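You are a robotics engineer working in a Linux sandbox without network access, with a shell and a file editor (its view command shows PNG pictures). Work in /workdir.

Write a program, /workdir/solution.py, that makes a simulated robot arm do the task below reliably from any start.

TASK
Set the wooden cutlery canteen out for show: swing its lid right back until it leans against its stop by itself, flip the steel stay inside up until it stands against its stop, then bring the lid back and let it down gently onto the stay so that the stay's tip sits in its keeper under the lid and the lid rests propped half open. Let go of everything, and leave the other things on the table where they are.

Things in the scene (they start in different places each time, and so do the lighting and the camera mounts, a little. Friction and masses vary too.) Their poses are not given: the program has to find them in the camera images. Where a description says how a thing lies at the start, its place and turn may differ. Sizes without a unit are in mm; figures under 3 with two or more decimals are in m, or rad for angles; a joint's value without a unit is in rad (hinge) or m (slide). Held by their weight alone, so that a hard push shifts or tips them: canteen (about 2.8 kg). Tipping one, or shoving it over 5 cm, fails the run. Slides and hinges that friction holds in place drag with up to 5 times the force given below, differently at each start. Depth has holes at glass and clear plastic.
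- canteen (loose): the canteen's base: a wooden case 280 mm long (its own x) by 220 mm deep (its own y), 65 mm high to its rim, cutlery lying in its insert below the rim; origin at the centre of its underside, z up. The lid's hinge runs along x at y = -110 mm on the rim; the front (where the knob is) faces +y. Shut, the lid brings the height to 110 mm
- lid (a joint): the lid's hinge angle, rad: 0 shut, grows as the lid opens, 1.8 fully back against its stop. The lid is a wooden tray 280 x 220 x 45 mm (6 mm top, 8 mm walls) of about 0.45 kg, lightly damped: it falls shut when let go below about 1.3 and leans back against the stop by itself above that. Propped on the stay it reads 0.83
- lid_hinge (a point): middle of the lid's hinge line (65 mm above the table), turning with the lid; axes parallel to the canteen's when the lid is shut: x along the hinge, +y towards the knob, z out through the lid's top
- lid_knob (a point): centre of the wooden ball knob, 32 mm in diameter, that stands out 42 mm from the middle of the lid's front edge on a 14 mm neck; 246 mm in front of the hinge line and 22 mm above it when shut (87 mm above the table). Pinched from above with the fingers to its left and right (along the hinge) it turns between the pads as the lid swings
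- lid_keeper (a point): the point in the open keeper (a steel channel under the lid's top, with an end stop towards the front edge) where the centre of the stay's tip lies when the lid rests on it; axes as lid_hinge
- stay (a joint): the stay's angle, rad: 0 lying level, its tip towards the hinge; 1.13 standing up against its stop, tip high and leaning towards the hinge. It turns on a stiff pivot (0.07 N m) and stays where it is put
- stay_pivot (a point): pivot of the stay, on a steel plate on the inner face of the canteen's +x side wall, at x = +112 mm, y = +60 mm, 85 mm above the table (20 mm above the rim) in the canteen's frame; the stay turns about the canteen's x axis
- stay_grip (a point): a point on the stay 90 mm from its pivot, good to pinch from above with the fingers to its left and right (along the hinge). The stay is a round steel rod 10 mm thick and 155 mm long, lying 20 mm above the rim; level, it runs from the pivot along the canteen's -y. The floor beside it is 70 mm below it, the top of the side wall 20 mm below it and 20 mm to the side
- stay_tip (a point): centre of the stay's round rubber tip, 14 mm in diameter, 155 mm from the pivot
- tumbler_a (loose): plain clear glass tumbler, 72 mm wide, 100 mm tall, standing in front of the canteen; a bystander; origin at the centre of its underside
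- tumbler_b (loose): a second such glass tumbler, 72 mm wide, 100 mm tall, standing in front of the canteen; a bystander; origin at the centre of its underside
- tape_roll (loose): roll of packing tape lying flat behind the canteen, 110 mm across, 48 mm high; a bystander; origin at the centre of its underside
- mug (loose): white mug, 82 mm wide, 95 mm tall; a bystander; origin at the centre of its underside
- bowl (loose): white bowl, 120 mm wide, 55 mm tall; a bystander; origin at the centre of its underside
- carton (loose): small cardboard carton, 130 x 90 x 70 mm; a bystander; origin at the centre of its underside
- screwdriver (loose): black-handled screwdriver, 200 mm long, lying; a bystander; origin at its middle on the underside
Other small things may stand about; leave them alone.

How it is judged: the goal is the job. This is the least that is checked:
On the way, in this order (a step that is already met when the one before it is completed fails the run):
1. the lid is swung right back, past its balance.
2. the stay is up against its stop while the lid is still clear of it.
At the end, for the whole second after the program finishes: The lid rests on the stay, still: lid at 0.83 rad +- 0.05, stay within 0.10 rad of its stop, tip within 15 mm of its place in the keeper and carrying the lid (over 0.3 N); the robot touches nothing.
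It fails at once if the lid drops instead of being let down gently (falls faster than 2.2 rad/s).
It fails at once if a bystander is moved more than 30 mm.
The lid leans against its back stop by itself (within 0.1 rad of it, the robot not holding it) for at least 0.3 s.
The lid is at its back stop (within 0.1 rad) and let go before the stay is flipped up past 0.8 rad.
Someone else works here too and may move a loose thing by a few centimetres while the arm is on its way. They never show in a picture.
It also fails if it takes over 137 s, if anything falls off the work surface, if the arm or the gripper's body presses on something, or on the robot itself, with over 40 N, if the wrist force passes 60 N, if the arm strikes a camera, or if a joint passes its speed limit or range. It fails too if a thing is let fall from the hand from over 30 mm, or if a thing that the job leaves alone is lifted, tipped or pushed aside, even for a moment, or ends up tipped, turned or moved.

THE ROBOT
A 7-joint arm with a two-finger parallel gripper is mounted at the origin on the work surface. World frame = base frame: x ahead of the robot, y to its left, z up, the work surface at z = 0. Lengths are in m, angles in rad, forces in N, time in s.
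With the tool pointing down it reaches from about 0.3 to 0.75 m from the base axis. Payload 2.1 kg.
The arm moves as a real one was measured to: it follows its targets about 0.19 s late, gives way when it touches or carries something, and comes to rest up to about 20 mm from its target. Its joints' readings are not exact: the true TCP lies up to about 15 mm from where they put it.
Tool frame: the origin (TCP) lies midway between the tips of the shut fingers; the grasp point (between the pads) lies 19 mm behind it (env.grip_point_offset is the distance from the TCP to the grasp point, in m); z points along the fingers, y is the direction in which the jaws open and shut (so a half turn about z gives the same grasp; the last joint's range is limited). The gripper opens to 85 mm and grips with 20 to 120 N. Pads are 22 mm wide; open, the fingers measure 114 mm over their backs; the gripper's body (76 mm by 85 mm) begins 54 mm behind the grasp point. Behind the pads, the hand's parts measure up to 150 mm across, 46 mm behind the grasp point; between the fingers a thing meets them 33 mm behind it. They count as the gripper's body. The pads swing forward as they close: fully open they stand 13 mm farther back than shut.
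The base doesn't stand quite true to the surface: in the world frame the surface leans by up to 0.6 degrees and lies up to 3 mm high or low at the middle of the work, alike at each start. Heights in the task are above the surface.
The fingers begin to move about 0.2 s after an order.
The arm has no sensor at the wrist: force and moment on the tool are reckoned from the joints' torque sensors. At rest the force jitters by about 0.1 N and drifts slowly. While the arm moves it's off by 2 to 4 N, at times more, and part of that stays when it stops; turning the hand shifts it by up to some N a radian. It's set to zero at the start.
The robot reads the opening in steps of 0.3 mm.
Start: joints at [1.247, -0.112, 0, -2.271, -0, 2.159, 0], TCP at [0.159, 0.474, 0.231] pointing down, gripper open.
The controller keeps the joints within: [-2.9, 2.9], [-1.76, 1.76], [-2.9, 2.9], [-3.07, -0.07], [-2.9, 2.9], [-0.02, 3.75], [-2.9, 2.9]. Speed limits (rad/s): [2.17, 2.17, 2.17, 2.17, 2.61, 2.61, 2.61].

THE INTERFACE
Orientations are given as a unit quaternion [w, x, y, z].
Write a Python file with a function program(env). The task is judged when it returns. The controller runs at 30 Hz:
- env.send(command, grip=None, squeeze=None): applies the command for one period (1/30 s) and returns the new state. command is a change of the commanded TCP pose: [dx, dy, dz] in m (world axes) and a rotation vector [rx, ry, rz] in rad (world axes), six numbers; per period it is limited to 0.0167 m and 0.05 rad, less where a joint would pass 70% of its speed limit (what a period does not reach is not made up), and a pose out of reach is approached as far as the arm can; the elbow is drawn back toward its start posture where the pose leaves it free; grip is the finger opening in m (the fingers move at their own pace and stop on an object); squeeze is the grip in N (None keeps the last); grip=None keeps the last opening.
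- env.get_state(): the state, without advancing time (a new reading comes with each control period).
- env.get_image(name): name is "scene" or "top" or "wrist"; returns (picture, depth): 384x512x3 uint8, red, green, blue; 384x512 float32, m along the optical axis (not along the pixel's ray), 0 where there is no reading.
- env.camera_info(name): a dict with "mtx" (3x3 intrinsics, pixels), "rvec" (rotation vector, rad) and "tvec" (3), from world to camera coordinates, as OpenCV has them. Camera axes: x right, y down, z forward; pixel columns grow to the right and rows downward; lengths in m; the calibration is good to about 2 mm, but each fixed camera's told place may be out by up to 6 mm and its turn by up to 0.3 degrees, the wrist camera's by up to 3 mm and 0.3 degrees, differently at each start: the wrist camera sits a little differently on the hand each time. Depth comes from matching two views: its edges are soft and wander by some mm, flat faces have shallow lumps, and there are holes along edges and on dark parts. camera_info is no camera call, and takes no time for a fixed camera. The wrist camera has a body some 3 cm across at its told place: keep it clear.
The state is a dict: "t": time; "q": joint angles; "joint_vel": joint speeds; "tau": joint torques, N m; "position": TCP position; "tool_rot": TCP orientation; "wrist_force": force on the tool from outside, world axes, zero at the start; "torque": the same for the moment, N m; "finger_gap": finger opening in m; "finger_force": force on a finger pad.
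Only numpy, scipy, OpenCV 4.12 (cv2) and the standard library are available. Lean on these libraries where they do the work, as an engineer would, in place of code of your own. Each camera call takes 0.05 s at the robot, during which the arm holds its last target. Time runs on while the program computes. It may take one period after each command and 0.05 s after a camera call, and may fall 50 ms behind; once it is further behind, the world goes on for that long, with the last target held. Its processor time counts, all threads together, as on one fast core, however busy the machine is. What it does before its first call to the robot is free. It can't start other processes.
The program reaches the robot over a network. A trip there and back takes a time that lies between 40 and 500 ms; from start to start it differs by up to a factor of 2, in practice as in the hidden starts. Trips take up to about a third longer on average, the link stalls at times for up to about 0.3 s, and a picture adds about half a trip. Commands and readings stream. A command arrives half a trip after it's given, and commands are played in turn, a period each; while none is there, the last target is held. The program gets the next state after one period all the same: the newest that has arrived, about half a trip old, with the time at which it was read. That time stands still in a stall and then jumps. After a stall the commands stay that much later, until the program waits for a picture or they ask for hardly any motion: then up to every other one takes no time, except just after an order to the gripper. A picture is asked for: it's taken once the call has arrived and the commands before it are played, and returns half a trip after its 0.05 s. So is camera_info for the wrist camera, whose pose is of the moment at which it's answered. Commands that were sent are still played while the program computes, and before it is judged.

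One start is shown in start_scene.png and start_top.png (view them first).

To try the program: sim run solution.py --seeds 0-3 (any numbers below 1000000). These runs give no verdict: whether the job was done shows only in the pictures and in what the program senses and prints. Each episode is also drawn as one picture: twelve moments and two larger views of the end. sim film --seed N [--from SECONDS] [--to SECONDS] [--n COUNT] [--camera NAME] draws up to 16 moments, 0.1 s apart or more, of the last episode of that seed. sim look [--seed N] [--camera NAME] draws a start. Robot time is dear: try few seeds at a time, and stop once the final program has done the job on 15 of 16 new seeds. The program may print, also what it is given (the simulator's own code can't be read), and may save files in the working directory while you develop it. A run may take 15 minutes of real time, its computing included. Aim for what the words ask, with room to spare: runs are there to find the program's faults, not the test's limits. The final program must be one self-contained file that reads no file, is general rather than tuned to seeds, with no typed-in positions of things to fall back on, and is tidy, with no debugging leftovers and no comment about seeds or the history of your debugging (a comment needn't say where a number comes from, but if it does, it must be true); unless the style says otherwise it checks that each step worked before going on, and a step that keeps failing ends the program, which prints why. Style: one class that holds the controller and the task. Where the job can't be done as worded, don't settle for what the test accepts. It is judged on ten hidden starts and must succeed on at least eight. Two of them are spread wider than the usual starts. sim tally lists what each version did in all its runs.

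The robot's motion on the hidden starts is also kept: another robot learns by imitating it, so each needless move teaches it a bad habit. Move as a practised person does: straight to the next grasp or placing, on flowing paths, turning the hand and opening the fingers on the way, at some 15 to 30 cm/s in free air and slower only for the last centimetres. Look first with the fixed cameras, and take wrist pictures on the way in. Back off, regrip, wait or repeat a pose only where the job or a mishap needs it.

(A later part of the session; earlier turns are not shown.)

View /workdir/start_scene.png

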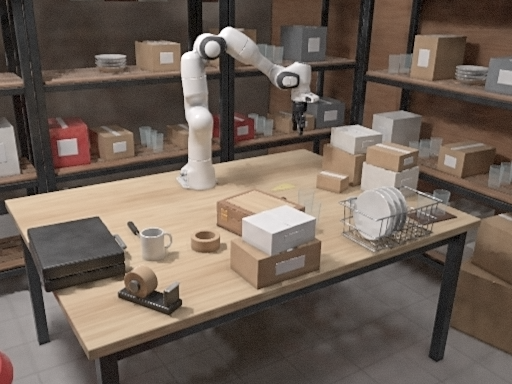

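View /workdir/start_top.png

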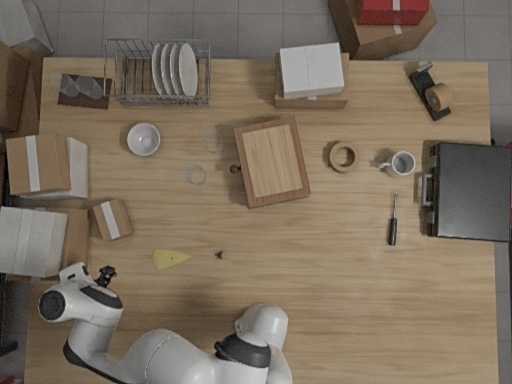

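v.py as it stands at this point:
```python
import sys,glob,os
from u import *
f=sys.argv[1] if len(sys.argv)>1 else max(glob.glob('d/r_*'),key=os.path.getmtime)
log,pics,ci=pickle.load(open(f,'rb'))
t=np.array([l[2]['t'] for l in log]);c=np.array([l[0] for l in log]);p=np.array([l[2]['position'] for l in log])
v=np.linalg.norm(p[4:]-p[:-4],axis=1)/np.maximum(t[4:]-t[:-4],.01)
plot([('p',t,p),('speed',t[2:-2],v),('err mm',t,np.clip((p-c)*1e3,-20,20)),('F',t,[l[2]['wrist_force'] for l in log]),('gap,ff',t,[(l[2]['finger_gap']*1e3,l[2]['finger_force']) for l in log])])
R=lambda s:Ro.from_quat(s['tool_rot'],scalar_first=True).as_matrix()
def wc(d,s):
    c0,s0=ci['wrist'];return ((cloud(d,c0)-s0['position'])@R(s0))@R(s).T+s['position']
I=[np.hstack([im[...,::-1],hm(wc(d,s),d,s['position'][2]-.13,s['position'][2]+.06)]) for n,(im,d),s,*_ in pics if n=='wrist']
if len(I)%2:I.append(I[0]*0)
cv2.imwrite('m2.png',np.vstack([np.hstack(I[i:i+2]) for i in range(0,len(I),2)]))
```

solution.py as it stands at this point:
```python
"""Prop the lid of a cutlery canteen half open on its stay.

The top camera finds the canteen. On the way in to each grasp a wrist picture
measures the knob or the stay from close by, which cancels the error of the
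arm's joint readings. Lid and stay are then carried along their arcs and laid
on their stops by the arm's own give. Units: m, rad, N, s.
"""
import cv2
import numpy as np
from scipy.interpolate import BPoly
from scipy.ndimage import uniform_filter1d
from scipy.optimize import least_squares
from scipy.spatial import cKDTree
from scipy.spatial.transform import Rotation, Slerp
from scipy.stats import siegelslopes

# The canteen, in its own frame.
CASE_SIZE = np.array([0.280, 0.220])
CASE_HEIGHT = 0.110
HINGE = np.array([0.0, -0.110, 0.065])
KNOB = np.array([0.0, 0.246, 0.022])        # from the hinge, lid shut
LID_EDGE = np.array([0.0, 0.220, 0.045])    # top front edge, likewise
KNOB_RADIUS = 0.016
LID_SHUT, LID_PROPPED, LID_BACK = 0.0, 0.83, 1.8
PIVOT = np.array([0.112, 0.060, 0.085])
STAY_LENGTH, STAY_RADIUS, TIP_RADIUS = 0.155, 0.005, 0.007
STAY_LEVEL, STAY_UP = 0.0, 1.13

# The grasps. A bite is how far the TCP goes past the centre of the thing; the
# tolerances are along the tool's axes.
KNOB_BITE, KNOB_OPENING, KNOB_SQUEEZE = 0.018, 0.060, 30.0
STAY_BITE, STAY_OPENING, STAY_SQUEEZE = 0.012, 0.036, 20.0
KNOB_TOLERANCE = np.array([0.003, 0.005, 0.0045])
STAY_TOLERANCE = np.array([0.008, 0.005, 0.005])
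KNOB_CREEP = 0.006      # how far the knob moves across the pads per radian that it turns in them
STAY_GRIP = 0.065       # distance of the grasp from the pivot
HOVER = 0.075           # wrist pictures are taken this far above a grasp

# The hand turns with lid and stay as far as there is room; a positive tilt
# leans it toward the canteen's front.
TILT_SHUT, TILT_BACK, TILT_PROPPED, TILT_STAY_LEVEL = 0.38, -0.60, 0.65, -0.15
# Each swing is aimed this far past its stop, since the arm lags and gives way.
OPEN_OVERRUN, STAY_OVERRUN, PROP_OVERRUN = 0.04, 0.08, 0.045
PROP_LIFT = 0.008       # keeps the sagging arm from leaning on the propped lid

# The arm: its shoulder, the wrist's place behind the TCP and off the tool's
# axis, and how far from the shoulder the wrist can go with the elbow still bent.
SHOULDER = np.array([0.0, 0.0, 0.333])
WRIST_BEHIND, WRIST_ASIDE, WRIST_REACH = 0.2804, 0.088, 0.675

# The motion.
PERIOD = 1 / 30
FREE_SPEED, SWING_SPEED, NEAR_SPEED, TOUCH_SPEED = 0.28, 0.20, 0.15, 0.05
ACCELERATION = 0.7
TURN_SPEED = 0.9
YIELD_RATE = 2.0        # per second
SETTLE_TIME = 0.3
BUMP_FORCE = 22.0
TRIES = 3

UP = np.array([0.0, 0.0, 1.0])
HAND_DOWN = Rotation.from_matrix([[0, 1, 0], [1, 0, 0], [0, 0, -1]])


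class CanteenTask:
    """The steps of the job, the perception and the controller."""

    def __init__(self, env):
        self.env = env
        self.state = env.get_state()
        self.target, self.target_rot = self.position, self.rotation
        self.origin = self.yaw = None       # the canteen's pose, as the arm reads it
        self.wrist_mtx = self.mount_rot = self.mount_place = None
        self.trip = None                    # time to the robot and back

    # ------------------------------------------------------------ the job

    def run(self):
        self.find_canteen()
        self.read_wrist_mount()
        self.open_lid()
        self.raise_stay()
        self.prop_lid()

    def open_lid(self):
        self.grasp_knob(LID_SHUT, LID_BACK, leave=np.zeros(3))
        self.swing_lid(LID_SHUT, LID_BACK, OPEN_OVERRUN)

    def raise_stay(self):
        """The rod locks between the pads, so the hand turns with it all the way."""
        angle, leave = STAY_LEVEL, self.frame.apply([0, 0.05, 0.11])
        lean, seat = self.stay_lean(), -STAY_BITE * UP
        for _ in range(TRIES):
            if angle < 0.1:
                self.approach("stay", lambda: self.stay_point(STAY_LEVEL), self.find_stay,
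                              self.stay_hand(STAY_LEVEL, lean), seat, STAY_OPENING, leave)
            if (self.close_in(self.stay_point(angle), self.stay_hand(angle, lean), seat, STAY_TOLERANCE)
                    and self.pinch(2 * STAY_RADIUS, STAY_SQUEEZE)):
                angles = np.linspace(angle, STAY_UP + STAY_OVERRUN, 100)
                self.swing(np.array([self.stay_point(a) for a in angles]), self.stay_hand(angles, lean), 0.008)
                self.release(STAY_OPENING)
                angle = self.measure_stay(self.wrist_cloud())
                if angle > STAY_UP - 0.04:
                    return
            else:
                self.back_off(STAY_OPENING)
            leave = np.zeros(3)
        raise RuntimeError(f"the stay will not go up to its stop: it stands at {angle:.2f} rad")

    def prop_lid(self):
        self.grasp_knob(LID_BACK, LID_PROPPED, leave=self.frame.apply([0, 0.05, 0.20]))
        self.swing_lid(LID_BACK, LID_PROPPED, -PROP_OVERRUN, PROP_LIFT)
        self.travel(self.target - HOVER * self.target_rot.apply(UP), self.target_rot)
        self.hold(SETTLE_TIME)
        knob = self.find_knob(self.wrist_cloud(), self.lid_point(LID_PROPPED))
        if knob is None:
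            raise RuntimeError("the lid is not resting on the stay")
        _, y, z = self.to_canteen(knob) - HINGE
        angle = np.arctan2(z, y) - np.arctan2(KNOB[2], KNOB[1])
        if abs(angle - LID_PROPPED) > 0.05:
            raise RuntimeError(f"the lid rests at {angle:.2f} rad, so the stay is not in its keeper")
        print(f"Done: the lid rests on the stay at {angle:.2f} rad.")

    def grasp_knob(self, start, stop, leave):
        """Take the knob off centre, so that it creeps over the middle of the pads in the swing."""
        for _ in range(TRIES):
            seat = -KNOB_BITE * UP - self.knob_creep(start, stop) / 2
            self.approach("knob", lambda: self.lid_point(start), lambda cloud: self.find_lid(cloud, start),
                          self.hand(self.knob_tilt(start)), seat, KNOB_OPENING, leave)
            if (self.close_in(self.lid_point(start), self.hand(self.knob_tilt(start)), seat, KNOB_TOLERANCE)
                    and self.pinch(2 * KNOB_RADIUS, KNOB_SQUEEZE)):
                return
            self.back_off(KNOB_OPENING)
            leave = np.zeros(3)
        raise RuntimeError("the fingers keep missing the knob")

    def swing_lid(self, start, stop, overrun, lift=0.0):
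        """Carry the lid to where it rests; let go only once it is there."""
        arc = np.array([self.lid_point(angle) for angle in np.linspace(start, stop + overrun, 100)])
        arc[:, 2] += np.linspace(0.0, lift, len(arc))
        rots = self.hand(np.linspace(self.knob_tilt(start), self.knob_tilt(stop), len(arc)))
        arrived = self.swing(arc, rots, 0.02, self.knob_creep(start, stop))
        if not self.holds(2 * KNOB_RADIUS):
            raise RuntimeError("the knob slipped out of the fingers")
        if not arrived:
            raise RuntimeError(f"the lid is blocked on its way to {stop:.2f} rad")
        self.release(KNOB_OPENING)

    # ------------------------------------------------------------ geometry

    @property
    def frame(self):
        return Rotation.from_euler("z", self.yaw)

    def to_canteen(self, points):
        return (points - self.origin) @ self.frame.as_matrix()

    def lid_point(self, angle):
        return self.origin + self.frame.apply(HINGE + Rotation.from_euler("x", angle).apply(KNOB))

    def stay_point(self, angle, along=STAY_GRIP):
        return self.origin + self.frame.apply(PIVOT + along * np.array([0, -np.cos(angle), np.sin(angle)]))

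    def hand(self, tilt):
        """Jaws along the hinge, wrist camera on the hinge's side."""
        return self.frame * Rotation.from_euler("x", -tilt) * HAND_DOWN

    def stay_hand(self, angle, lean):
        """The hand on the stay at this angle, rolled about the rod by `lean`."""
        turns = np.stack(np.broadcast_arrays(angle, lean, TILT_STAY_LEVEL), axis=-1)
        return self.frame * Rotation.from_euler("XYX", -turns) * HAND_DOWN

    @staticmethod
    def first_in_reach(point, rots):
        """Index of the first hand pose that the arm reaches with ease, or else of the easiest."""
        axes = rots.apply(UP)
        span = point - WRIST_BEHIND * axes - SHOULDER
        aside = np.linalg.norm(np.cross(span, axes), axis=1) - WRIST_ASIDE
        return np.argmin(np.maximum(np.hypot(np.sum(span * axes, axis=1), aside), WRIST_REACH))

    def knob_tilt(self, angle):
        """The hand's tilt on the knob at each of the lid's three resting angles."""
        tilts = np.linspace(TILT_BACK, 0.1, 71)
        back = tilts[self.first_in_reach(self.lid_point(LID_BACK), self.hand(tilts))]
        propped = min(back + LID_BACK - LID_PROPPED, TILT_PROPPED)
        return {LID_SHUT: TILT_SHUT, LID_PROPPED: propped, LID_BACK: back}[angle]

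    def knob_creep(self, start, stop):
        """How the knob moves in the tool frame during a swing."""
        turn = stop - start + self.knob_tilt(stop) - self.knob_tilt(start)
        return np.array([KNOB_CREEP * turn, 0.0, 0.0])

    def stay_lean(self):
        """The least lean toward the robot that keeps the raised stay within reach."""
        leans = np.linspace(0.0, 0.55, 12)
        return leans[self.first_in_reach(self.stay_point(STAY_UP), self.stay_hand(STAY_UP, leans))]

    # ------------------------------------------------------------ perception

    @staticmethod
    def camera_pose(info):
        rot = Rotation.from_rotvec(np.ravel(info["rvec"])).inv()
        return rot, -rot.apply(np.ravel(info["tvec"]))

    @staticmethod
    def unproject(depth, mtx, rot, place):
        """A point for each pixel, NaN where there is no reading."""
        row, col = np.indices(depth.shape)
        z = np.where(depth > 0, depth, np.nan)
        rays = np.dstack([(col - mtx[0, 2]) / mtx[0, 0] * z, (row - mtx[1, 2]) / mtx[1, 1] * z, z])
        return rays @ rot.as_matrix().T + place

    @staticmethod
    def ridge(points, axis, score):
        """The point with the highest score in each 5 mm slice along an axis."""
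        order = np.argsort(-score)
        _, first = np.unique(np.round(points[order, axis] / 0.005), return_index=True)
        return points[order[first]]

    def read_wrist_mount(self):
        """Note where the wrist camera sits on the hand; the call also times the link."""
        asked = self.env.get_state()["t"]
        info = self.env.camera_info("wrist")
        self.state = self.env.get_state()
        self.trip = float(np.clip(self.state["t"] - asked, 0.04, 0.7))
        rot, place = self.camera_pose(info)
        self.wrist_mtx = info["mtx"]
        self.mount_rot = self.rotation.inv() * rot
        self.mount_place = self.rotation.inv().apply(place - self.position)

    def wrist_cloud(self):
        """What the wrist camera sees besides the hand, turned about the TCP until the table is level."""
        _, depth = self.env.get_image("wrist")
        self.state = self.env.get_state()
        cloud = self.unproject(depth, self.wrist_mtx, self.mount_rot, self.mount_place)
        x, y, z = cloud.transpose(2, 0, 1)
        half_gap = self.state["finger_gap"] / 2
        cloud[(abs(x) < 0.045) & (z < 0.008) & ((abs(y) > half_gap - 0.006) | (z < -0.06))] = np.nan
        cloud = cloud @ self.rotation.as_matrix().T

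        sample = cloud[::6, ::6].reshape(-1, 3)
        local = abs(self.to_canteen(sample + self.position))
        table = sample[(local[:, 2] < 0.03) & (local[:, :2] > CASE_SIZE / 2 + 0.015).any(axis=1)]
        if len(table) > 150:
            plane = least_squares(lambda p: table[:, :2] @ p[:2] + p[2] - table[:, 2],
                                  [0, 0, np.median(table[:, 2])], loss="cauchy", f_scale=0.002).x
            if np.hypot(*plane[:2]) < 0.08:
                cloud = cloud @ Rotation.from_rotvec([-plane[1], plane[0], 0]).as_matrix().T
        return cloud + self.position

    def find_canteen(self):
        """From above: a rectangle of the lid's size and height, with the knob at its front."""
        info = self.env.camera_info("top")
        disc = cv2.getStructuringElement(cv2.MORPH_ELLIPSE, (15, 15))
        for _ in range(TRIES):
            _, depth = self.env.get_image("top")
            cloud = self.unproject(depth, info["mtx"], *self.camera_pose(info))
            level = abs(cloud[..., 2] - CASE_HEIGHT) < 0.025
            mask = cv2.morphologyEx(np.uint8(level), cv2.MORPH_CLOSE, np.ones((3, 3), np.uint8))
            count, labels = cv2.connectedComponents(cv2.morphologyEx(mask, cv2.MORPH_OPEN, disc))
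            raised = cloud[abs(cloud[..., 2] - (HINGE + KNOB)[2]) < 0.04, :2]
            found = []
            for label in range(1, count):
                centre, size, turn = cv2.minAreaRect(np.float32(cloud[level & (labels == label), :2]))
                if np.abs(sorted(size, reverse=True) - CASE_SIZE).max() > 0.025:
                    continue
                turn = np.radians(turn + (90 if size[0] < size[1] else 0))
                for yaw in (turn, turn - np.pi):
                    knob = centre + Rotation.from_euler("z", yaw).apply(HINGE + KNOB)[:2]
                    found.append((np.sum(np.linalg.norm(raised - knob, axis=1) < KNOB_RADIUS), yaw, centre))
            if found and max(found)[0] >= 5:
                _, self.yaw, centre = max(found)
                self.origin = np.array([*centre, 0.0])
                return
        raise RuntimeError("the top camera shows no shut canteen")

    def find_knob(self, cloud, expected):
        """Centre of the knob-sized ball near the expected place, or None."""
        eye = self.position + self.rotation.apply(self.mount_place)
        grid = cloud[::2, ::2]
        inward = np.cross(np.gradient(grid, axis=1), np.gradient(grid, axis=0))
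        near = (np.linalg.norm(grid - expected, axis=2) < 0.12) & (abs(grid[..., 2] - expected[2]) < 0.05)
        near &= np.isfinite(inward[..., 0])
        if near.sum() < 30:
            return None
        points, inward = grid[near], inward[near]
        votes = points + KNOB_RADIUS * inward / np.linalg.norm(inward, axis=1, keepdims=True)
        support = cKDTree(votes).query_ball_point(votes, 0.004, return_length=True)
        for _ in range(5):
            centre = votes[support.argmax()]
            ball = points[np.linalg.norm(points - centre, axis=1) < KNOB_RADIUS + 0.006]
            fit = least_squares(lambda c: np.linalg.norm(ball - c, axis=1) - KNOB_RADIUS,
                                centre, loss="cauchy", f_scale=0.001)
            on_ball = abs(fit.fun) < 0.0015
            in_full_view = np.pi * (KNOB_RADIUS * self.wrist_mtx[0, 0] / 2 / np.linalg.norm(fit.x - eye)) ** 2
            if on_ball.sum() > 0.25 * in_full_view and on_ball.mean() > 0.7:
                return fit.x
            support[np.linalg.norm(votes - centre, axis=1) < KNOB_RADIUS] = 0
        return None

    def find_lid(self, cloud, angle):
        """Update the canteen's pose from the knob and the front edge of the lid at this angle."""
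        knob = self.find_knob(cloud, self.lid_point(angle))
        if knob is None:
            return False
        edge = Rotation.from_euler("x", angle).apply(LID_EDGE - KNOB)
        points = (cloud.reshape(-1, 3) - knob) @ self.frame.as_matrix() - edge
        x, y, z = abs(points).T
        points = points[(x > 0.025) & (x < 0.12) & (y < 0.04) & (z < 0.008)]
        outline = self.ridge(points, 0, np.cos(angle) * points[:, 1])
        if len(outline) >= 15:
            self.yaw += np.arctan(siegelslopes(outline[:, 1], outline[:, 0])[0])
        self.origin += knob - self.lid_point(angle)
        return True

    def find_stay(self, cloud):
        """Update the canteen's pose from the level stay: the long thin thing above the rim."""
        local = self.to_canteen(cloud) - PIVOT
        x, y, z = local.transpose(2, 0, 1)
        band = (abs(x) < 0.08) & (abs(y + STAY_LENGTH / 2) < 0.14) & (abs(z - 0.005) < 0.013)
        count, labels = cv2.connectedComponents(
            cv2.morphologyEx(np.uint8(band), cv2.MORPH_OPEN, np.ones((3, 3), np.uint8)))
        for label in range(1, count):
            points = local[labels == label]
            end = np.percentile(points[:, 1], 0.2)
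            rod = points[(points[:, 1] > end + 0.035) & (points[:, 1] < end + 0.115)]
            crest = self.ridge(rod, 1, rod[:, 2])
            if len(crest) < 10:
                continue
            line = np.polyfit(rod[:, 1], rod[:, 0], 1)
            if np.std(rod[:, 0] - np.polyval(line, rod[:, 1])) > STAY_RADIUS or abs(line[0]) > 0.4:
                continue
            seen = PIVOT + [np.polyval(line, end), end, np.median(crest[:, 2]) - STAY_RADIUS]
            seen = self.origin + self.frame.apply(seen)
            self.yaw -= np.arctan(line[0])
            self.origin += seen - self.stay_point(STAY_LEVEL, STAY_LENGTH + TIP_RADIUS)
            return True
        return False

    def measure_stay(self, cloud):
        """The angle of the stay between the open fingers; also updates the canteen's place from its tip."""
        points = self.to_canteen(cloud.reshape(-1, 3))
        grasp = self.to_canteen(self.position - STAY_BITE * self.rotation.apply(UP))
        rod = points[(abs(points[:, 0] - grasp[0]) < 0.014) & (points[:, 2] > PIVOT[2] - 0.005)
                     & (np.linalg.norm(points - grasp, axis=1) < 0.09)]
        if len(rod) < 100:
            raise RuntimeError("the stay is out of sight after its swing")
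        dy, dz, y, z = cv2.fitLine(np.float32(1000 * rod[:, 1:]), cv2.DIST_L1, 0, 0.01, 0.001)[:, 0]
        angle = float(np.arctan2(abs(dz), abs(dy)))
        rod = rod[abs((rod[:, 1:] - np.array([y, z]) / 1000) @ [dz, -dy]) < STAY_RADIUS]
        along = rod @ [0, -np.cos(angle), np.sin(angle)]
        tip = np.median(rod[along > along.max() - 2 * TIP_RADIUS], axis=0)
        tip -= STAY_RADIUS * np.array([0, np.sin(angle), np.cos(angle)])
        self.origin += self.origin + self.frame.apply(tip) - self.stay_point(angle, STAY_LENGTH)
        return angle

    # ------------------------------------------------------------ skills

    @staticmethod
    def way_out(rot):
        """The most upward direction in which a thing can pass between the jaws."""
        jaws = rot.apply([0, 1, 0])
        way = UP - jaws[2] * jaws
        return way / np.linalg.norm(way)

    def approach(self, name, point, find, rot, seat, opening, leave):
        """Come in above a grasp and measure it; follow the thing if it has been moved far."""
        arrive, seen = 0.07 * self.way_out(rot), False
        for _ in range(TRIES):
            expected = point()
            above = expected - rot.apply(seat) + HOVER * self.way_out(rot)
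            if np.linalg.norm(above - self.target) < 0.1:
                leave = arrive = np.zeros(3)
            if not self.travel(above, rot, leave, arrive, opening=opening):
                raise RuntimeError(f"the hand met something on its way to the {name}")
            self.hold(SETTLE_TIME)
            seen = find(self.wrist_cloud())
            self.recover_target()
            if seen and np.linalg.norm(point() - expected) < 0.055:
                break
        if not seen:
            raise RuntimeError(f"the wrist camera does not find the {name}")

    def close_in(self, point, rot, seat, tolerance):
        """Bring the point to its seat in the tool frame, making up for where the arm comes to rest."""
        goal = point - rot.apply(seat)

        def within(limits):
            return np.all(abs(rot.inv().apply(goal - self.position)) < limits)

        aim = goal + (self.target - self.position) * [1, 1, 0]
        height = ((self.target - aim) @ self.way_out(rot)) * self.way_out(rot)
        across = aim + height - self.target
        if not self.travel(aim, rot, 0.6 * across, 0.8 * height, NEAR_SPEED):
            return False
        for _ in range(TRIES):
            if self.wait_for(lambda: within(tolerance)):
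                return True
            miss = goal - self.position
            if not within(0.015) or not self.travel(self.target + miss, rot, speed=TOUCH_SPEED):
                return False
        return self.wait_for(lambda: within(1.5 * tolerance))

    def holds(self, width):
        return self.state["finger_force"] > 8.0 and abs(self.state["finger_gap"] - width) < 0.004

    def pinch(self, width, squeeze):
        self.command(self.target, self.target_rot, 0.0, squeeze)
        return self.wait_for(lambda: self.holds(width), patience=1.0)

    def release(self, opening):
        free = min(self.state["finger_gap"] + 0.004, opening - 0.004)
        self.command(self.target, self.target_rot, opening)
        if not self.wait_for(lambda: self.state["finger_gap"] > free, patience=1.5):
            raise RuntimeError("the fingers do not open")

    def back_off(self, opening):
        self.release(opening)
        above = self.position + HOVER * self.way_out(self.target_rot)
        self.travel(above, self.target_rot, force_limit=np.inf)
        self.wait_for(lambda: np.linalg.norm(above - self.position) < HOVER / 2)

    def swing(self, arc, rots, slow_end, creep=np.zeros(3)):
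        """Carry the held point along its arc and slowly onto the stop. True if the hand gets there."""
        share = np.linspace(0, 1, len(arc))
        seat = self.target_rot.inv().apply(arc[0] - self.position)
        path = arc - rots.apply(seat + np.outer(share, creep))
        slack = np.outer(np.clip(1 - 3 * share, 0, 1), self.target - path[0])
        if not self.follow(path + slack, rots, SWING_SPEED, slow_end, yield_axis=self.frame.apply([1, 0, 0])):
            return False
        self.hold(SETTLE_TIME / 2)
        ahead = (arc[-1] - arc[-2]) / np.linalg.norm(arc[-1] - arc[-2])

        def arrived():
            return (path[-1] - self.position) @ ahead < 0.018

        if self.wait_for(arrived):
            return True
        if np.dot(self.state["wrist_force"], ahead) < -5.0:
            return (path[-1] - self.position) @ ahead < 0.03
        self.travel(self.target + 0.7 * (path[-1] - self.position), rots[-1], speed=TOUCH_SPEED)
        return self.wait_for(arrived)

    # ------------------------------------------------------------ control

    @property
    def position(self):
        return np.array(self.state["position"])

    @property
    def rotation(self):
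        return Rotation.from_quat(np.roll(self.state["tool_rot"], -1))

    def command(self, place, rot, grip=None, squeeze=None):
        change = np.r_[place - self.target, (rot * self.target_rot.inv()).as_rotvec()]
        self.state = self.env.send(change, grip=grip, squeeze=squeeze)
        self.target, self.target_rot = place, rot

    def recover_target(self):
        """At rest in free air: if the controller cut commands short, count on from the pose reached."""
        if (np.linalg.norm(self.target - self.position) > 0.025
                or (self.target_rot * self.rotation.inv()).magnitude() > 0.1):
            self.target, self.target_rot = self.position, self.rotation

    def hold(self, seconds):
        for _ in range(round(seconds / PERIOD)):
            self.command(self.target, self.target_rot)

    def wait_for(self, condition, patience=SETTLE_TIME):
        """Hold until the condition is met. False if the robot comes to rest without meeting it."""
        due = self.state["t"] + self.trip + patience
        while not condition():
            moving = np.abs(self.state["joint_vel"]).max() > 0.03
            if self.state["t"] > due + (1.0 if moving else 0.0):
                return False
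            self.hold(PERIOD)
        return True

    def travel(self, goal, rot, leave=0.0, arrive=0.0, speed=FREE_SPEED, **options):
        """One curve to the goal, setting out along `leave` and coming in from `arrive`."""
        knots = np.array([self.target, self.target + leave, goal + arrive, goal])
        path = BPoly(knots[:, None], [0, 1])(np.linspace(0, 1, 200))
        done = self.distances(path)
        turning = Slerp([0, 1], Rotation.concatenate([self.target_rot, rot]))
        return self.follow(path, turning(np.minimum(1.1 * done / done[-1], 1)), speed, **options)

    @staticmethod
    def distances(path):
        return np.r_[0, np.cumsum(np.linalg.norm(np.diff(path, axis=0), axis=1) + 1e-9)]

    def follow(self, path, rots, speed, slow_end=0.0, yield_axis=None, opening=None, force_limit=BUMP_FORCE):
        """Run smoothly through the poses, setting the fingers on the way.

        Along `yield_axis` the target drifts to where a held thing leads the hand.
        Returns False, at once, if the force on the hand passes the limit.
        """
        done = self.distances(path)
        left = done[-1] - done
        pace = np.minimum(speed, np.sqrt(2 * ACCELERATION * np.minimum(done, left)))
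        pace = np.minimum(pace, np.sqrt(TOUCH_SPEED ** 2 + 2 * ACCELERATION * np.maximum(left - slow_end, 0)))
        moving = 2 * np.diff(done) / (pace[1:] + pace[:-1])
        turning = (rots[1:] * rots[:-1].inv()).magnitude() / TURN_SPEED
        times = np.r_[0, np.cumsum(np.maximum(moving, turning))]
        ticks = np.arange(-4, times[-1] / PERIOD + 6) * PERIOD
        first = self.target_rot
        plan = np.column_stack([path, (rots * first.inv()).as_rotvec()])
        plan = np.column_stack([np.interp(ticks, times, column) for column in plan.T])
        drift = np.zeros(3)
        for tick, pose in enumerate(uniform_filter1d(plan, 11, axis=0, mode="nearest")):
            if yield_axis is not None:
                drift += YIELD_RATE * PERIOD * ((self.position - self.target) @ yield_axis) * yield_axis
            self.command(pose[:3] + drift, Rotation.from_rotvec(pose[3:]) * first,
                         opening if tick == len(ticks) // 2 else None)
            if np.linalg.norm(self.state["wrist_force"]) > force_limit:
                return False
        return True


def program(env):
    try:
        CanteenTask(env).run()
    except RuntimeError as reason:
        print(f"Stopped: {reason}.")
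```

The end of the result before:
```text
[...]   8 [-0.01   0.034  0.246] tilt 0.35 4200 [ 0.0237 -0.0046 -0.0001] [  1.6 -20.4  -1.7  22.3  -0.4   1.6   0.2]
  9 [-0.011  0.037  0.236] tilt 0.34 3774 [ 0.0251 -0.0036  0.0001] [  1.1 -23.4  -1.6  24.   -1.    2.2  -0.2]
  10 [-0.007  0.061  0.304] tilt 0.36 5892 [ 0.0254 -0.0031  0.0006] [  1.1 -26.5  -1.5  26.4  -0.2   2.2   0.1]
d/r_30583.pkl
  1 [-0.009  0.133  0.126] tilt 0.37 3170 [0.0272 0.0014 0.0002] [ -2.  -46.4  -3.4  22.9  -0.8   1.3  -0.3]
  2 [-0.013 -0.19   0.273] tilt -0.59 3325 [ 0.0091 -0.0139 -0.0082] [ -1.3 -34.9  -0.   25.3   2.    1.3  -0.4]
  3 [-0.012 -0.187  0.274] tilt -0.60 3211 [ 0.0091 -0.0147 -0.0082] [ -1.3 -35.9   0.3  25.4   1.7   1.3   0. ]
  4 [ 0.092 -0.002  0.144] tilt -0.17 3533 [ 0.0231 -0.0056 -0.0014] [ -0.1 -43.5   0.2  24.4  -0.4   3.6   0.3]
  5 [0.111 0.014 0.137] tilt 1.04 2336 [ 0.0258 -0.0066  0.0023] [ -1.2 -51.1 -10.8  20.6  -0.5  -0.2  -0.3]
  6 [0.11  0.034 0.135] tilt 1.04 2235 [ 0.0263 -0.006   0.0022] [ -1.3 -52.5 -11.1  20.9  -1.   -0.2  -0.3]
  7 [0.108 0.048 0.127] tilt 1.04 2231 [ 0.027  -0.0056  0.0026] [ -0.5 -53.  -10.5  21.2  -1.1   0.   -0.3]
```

```bash
cd /workdir; python3 - <<'E'
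s=open('solution.py').read()
def between(a,b,new):
    global s
    i=s.index(a);j=s.index(b,i);s=s[:i]+new+s[j:]
def rep(a,b):
    global s
    assert s.count(a)==1,a;s=s.replace(a,b)
between("    def run(self):","    def prop_lid",'''    def run(self):
        self.find_canteen()
        self.read_wrist_mount()
        self.open_lid()
        knob_left_at = self.position - KNOB_BITE * self.rotation.apply(UP)
        self.raise_stay()
        self.prop_lid(knob_left_at)

    def open_lid(self):
        self.grasp_knob(LID_SHUT, LID_BACK, leave=np.zeros(3))
        self.swing_lid(LID_SHUT, LID_BACK, OPEN_OVERRUN)

    def raise_stay(self):
        angle, leave = STAY_LEVEL, self.frame.apply([0, 0.05, 0.11])
        lean, seat = self.stay_lean(), -STAY_BITE * UP
        for _ in range(TRIES):
            if angle < 0.1:
                self.approach("stay", lambda: self.stay_point(STAY_LEVEL), self.find_stay,
                              self.hand(TILT_STAY_LEVEL, lean), seat, STAY_OPENING, leave)
            arc, rots = self.plan_stay_swing(angle, lean)
            if self.close_in(arc[0], rots[0], seat, STAY_TOLERANCE) and self.pinch(2 * STAY_RADIUS, STAY_SQUEEZE):
                self.swing(arc, rots, turn_speed=STAY_TURN_SPEED)
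                self.release(STAY_OPENING)
                angle = self.measure_stay(self.wrist_cloud())
                if angle > STAY_UP - 0.04:
                    return
            else:
                self.back_off(STAY_OPENING)
            leave = np.zeros(3)
        raise RuntimeError(f"the stay will not go up to its stop: it stands at {angle:.2f} rad")

''')
rep("    def prop_lid(self):\n",'''    def prop_lid(self, knob_left_at):
        shift = knob_left_at - self.lid_point(LID_BACK)
        if np.linalg.norm(shift) < 0.03:    # unless the canteen was moved, that is the better guess
            self.origin += shift
''')
between("    def hand(self","    @staticmethod\n    def first_in",'''    def hand(self, tilt, lean=0.0, stay_angle=STAY_LEVEL):
        """Jaws along the hinge, wrist camera on the hinge's side; `lean` rolls the hand about the stay."""
        turns = np.stack(np.broadcast_arrays(-stay_angle, -lean, stay_angle - tilt), axis=-1)
        return self.frame * Rotation.from_euler("XYX", turns) * HAND_DOWN

''')
rep("np.linspace(0.0, 0.55, 12)","np.linspace(0.0, 0.45, 19)")
rep("self.stay_hand(STAY_UP, leans))]\n",'''self.hand(TILT_STAY_UP, leans, STAY_UP))]

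    def plan_stay_swing(self, angle, lean):
        """The grasp's arc and the hand's poses from this angle of the stay to its stop.

        The rod turns between the pads only while the pull is mostly upward. From then
        on the hand turns with it, as a hard sideways pull would drag the canteen.
        """
        angles = np.linspace(angle, STAY_UP + STAY_OVERRUN, 100)
        first_tilt = max(TILT_STAY_LEVEL, TILT_STAY_UP - (angles[-1] - angle))
        tilts = np.interp(angles, [max(angle, STAY_HALF_UP), angles[-1]], [first_tilt, TILT_STAY_UP])
        arc = np.array([self.stay_point(a) for a in angles])
        arc += np.outer(tilts - first_tilt, self.frame.apply([0, TILT_SHIFT, 0]))
        return arc, self.hand(tilts, lean, np.minimum(angles, STAY_UP))
''')
between("TILT_SHUT, TILT_BACK,","# Each swing",'''TILT_SHUT, TILT_BACK, TILT_PROPPED = 0.38, -0.60, 0.65
TILT_STAY_LEVEL, TILT_STAY_UP = 0.15, 0.85
STAY_HALF_UP = 0.6      # from this angle on the hand turns with the stay
TILT_SHIFT = 0.017      # how far the hand falls short of its reading per radian of tilt
''')
rep("STAY_GRIP = 0.065","STAY_GRIP = 0.108")
rep("[0.008, 0.005, 0.005]","[0.006, 0.006, 0.005]")
rep("[0.003, 0.005, 0.0045]","[0.0035, 0.006, 0.0045]")
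rep("0.04, 0.08, 0.045","0.045, 0.08, 0.038")
rep("TURN_SPEED = 0.9\n","TURN_SPEED, STAY_TURN_SPEED = 0.9, 0.6\n")
rep("0.088, 0.675","0.088, 0.68")
rep("self.swing(arc, rots, 0.02, self.knob_creep(start, stop))","self.swing(arc, rots, self.knob_creep(start, stop), yield_axis=self.frame.apply([1, 0, 0]))")
rep("def swing(self, arc, rots, slow_end, creep=np.zeros(3)):","def swing(self, arc, rots, creep=(0.0, 0.0, 0.0), **options):")
rep("slow_end, yield_axis=self.frame.apply([1, 0, 0])):","slow_end=0.02, **options):")
rep("def follow(self, path, rots, speed, slow_end=0.0, yield_axis=None, opening=None, force_limit=BUMP_FORCE):","def follow(self, path, rots, speed, turn_speed=TURN_SPEED, slow_end=0.0, yield_axis=None, opening=None,\n               force_limit=BUMP_FORCE):")
rep("magnitude() / TURN_SPEED","magnitude() / turn_speed")
rep("end = np.percentile(points[:, 1], 0.2)","end = np.percentile(points[:, 1], 1.0)")
open('solution.py','w').write(s)
E
cat >> harness.txt <<'E'
_re=CanteenTask.release
def _re2(s,o):
    f=s.frame.inv().apply(s.state['wrist_force']);g=s.state['finger_gap'];_re(s,o);print('%5.1f release'%s.state['t'],f.round(1),round(g,4))
CanteenTask.release=_re2
E
cat solution.py harness.txt > dev.py; sim run dev.py --seeds 6-8; python3 v.py d/r_30583.pkl
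```

View /workdir/m.png

```text
seed 6: ran (37.38 s, 0.23 s of it while the program computed)
  peaks (forces smoothed over 0.04 s; joint_speed as a share of its limit): {'wrist_N': 7.54, 'joint_speed': 0.41}
  printed:
      4.3 find_lid True (array([0.0065, 0.0018, 0.013 ]), 0.014)
      6.6 pinch True (array([-0.002 , -0.0011, -0.0192]), 0.030527)
     10.6 release [-6.8  0.3  2.5] 0.0302
     13.6 find_stay True (array([-0.0052, -0.0084,  0.0018]), -0.016)
     16.1 pinch True (array([ 0.001 , -0.0017, -0.0126]), 0.008917999999999999)
     19.5 release [-1.6 -3.7 -3.7] 0.0089
     20.5 measure_stay 1.0786372423171997 (array([-0.0011,  0.0168,  0.0014]), 'lean 0.00 back -0.60')
     22.3 pinch True (array([-0.0018, -0.0003, -0.0131]), 0.008917999999999999)
     23.9 release [-2.1 -3.2 -3.1] 0.0089
     24.6 measure_stay 1.138188362121582 (array([-0.0001,  0.0026,  0.0005]), 'lean 0.00 back -0.60')
     28.2 find_lid True (array([-0.0022, -0.0167, -0.0105]), 0.061)
     30.7 pinch True (array([-0.0008, -0.    , -0.02  ]), 0.030527)
     33.7 release [3.7 1.9 0.5] 0.0302
    Done: the lid rests on the stay at 0.82 rad.
    d/r_21691.pkl trip 0.5 pose [0.4491 0.027  0.0061] 0.04391778642402509 t 35.7417
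seed 7: ran (37.84 s, 0.14 s of it while the program computed)
  peaks (forces smoothed over 0.04 s; joint_speed as a share of its limit): {'wrist_N': 9.06, 'joint_speed': 0.4}
  printed:
      4.7 find_lid True (array([ 0.0093, -0.0013,  0.0114]), 0.004)
      7.2 pinch True (array([-0.0014, -0.0005, -0.0182]), 0.030184)
     11.4 release [-4.7 -0.9  1.3] 0.0302
     14.4 find_stay True (array([-0.005 , -0.0089,  0.0008]), -0.021)
     16.9 pinch True (array([ 0.0008, -0.    , -0.0134]), 0.008917999999999999)
     20.1 release [ 3.4 -2.3 -2.1] 0.0089
     21.0 measure_stay 1.0811961889266968 (array([0.0005, 0.0172, 0.0027]), 'lean 0.00 back -0.60')
     22.5 pinch True (array([-0.0004,  0.0011, -0.014 ]), 0.009261)
     24.1 release [ 0.5 -1.7 -1.7] 0.0089
     24.9 measure_stay 1.1382499933242798 (array([0.0001, 0.002 , 0.0001]), 'lean 0.00 back -0.60')
     28.4 find_lid True (array([-0.0031, -0.0153, -0.0102]), 0.064)
     31.1 pinch True (array([-0.0024, -0.0016, -0.0193]), 0.030184)
     34.1 release [ 6.1  1.  -1.2] 0.0302
    Done: the lid rests on the stay at 0.82 rad.
    d/r_1573.pkl trip 0.525 pose [ 0.4395 -0.0182  0.0049] 0.05972484298484451 t 36.2
seed 8: ran (32.8 s, 0.26 s of it while the program computed)
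  peaks (forces smoothed over 0.04 s; joint_speed as a share of its limit): {'wrist_N': 7.2, 'joint_speed': 0.42}
  printed:
      4.2 find_lid True (array([ 0.0053, -0.0004,  0.0156]), 0.022)
      6.5 pinch True (array([-0.0008,  0.001 , -0.0205]), 0.030184)
     10.4 release [ 0.   0.7 -0.4] 0.0302
     13.2 find_stay True (array([ 0.0021, -0.0076,  0.0001]), -0.03)
     15.2 pinch True (array([ 0.0017,  0.0002, -0.0137]), 0.008917999999999999)
     18.1 release [-0.9  0.1  0.9] 0.0089
     18.7 measure_stay 1.090268850326538 (array([-0.0055,  0.0126,  0.0038]), 'lean 0.12 back -0.60')
     22.2 find_lid True (array([0.0052, 0.007 , 0.0039]), 0.054)
          nudge [ 0.006  -0.0027  0.0021]
     26.4 pinch True (array([-0.0012,  0.0018, -0.018 ]), 0.030527)
     29.3 release [1.7 4.  4.1] 0.0302
    Done: the lid rests on the stay at 0.83 rad.
    d/r_30583.pkl trip 0.42500000000000004 pose [0.5566 0.1375 0.008 ] -0.015607278599492229 t 31.2833
seed 6 drawn, picture: /workdir/pics/film_17_6.png
seed 7 drawn, picture: /workdir/pics/film_17_7.png
seed 8 drawn, picture: /workdir/pics/film_17_8.png
3 run
```

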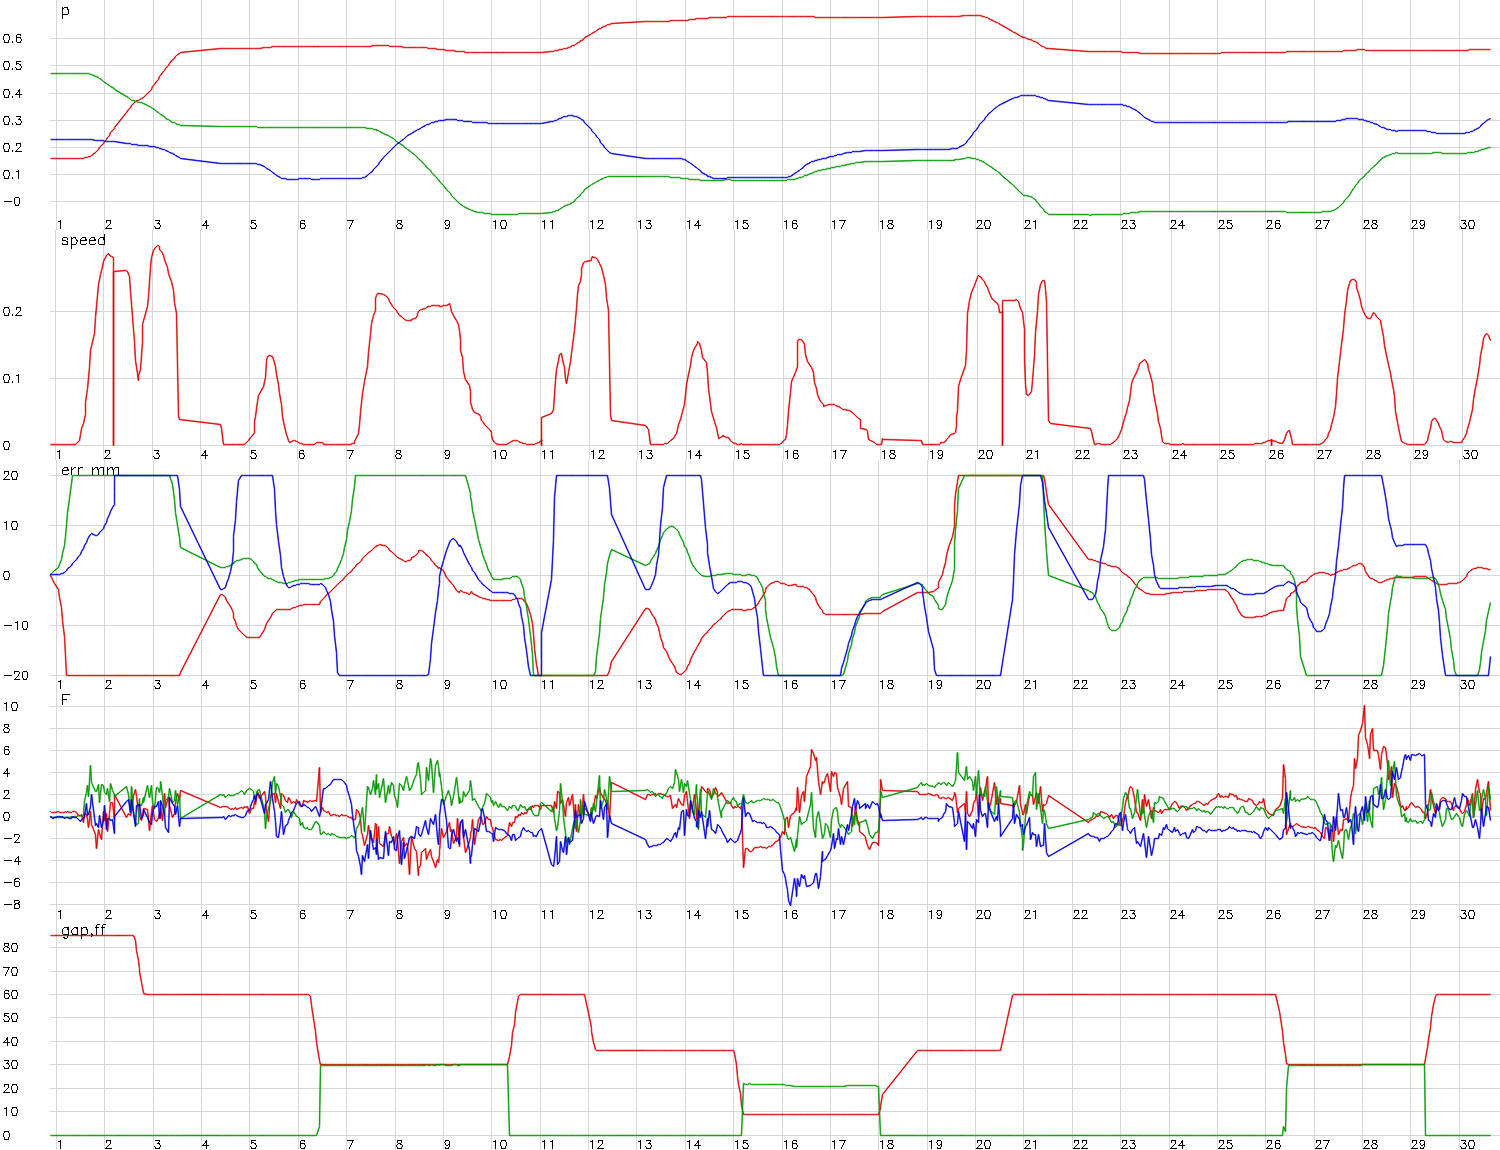

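```bash
cd /workdir; python3 - <<'E'
s=open('solution.py').read()
def rep(a,b):
    global s
    assert s.count(a)==1,a;s=s.replace(a,b)
rep("= 0.15, 0.85","= 0.12, 0.92");rep("STAY_HALF_UP = 0.6","STAY_HALF_UP = 0.5")
rep("0.045, 0.08, 0.038","0.045, 0.11, 0.038")
rep("STAY_UP - 0.04:","STAY_UP - 0.03:")
rep('''        shift = knob_left_at - self.lid_point(LID_BACK)
        if np.linalg.norm(shift) < 0.03:    # unless the canteen was moved, that is the better guess
            self.origin += shift
''','''        self.origin += knob_left_at - self.lid_point(LID_BACK)
''')
rep("TILT_SHIFT = 0.017      # how far the hand falls short of its reading per radian of tilt\n","")
rep("0.088, 0.68\n",'''0.088, 0.68
# The error of its readings changes during a swing, in the canteen's frame:
LID_SKEW = np.array([-0.008, 0.0, 0.0])     # per radian of the lid
STAY_SKEW = np.array([0.0, 0.017, 0.0])     # per radian of the hand's tilt
''')
rep("self.frame.apply([0, TILT_SHIFT, 0])","self.frame.apply(STAY_SKEW)")
rep('''        arc = np.array([self.lid_point(angle) for angle in np.linspace(start, stop + overrun, 100)])
''','''        angles = np.linspace(start, stop + overrun, 100)
        arc = np.array([self.lid_point(angle) for angle in angles])
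        arc += np.outer(angles - start, self.frame.apply(LID_SKEW))
''')
rep("        aim = goal + (self.target - self.position) * [1, 1, 0]\n","        # Part of the arm's present sideways lag persists, and it ends a descent a little short in x.\n        aim = goal + (self.target - self.position) * [0.6, 0.6, 0] + [0.002, 0, 0]\n")
rep("self.hold(SETTLE_TIME / 2)","self.hold(SETTLE_TIME)")
open('solution.py','w').write(s)
E
cat solution.py harness.txt > dev.py; sim run dev.py --seeds 8-12; python3 v.py d/r_30583.pkl
```

View /workdir/m.png

```text
seed 8: ran (31.47 s, 0.16 s of it while the program computed)
  peaks (forces smoothed over 0.04 s; joint_speed as a share of its limit): {'wrist_N': 7.14, 'joint_speed': 0.43}
  printed:
      4.2 find_lid True (array([ 0.0053, -0.0004,  0.0156]), 0.022)
      6.4 pinch True (array([-0.0013,  0.0009, -0.0202]), 0.030184)
     10.5 release [ 0.5  1.7 -0.6] 0.0302
     13.3 find_stay True (array([-0.0037, -0.0035,  0.    ]), -0.019)
     15.4 pinch True (array([ 0.0007,  0.0001, -0.0133]), 0.008917999999999999)
     18.6 release [ 0.9 -1.6  2. ] 0.0089
     19.2 measure_stay 1.1238359212875366 (array([-0.0067,  0.0127,  0.0033]), 'lean 0.12 back -0.60')
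     22.7 find_lid True (array([0.005 , 0.0075, 0.0024]), 0.059)
     25.0 pinch True (array([ 0.0008,  0.0008, -0.0204]), 0.030184)
     28.0 release [3.5 1.7 4.9] 0.0302
    Done: the lid rests on the stay at 0.83 rad.
    d/r_30583.pkl trip 0.42500000000000004 pose [0.5499 0.1399 0.007 ] 0.0007560503401235069 t 29.975
seed 9: ran (40.18 s, 0.19 s of it while the program computed)
  peaks (forces smoothed over 0.04 s; joint_speed as a share of its limit): {'wrist_N': 8.12, 'joint_speed': 0.4}
  printed:
      5.1 find_lid True (array([-0.0004, -0.0078,  0.0107]), -0.01)
      7.7 pinch True (array([-0.0027, -0.0015, -0.0191]), 0.030527)
     12.0 release [-5.4 -0.7  0. ] 0.0302
     15.1 find_stay True (array([-0.0062, -0.0056,  0.0015]), -0.01)
     17.8 pinch True (array([-0.0009, -0.0017, -0.0137]), 0.009261)
     21.1 release [ 2.8 -2.8 -4.1] 0.0089
     22.1 measure_stay 1.0936774015426636 (array([-0.0014,  0.0236,  0.0017]), 'lean 0.00 back -0.60')
     23.8 pinch True (array([ 0.0001, -0.0014, -0.0136]), 0.008917999999999999)
     25.7 release [ 0.  -4.1 -2.2] 0.0089
     26.6 measure_stay 1.1407270431518555 (array([-0.0003,  0.009 , -0.    ]), 'lean 0.00 back -0.60')
     30.3 find_lid True (array([0.0184, 0.0162, 0.0019]), 0.119)
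     33.0 pinch True (array([-0.0009, -0.0033, -0.0206]), 0.030527)
     36.2 release [ 1.   0.1 -2.8] 0.0302
    Done: the lid rests on the stay at 0.83 rad.
    d/r_8683.pkl trip 0.5334000000000001 pose [ 0.4394 -0.1018  0.0039] 0.0303742034090249 t 38.4417
seed 10: ran (36.98 s, 0.14 s of it while the program computed)
  peaks (forces smoothed over 0.04 s; joint_speed as a share of its limit): {'wrist_N': 6.48, 'joint_speed': 0.39}
  printed:
      5.3 find_lid True (array([ 0.0041, -0.0058,  0.0118]), 0.044)
      8.1 pinch True (array([-0.0033, -0.0008, -0.0203]), 0.030184)
     12.6 release [-2.9 -1.4  1.6] 0.0302
     15.6 find_stay True (array([-0.0049, -0.0062,  0.0033]), -0.023)
     18.3 pinch True (array([ 0.0018,  0.0003, -0.0153]), 0.008917999999999999)
     21.8 release [ 2.1 -5.4 -0.8] 0.0089
     22.9 measure_stay 1.1363868713378906 (array([0.0006, 0.0167, 0.0013]), 'lean 0.00 back -0.60')
     26.8 find_lid True (array([0.0113, 0.0061, 0.0021]), 0.06)
     29.6 pinch True (array([ 0.    , -0.0018, -0.0173]), 0.030184)
     33.0 release [ 3.6 -2.1 -3.6] 0.0302
    Done: the lid rests on the stay at 0.83 rad.
    d/r_25058.pkl trip 0.6333 pose [0.5845 0.0189 0.0055] 0.163220962128295 t 35.2917
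seed 11: ran (36.16 s, 0.17 s of it while the program computed)
  peaks (forces smoothed over 0.04 s; joint_speed as a share of its limit): {'wrist_N': 8.37, 'joint_speed': 0.42}
  printed:
      4.1 find_lid True (array([ 0.0135, -0.0017,  0.0111]), 0.022)
      6.5 pinch True (array([-0.0021, -0.0004, -0.0188]), 0.030184)
     10.6 release [-4.1 -2.5  3.3] 0.0302
     13.4 find_stay True (array([-0.0051, -0.0069,  0.0014]), -0.015)
     15.7 pinch True (array([-0.001 , -0.0015, -0.0142]), 0.008917999999999999)
     19.0 release [ 3.4 -4.5 -0.5] 0.0089
     19.8 measure_stay 1.0986642837524414 (array([-0.0038,  0.0179,  0.0014]), 'lean 0.00 back -0.60')
     21.4 pinch True (array([-0.0012, -0.0016, -0.0122]), 0.008917999999999999)
     23.1 release [ 4.3 -2.1  2.3] 0.0089
     23.8 measure_stay 1.1404694318771362 (array([0.0011, 0.0056, 0.0006]), 'lean 0.00 back -0.60')
     27.3 find_lid True (array([0.0135, 0.0129, 0.0018]), 0.094)
     29.6 pinch True (array([ 0.0002, -0.0013, -0.0197]), 0.030527)
     32.6 release [ 3.  -1.5  4.8] 0.0302
    Done: the lid rests on the stay at 0.82 rad.
    d/r_13289.pkl trip 0.3583 pose [0.4818 0.0822 0.0056] 0.11220849533865265 t 34.6833
seed 12: ran (36.34 s, 0.12 s of it while the program computed)
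  peaks (forces smoothed over 0.04 s; joint_speed as a share of its limit): {'wrist_N': 6.35, 'joint_speed': 0.42}
  printed:
      5.2 find_lid True (array([ 0.0037, -0.0088,  0.0134]), 0.042)
      8.0 pinch True (array([-0.004 , -0.0015, -0.0195]), 0.030184)
     12.3 release [-5.7  0.1  0.5] 0.0302
     15.4 find_stay True (array([-0.004 , -0.0082,  0.0021]), -0.025)
     18.1 pinch True (array([-0.0012, -0.0009, -0.0145]), 0.008917999999999999)
     21.6 release [-0.8 -2.4 -2.4] 0.0089
     22.6 measure_stay 1.1377570629119873 (array([-0.0023,  0.0172,  0.0011]), 'lean 0.00 back -0.60')
     26.3 find_lid True (array([0.0041, 0.0045, 0.001 ]), 0.047)
     29.0 pinch True (array([-0.0003,  0.    , -0.0201]), 0.030184)
     32.4 release [2.4 1.9 1.5] 0.0302
    Done: the lid rests on the stay at 0.82 rad.
    d/r_9501.pkl trip 0.6583999999999999 pose [ 0.4504 -0.0356  0.0048] -0.12893056127136557 t 34.6917
seed 8 drawn, picture: /workdir/pics/film_22_8.png
seed 9 drawn, picture: /workdir/pics/film_22_9.png
seed 10 drawn, picture: /workdir/pics/film_22_10.png
seed 11 drawn, picture: /workdir/pics/film_22_11.png
seed 12 drawn, picture: /workdir/pics/film_22_12.png
5 run
```

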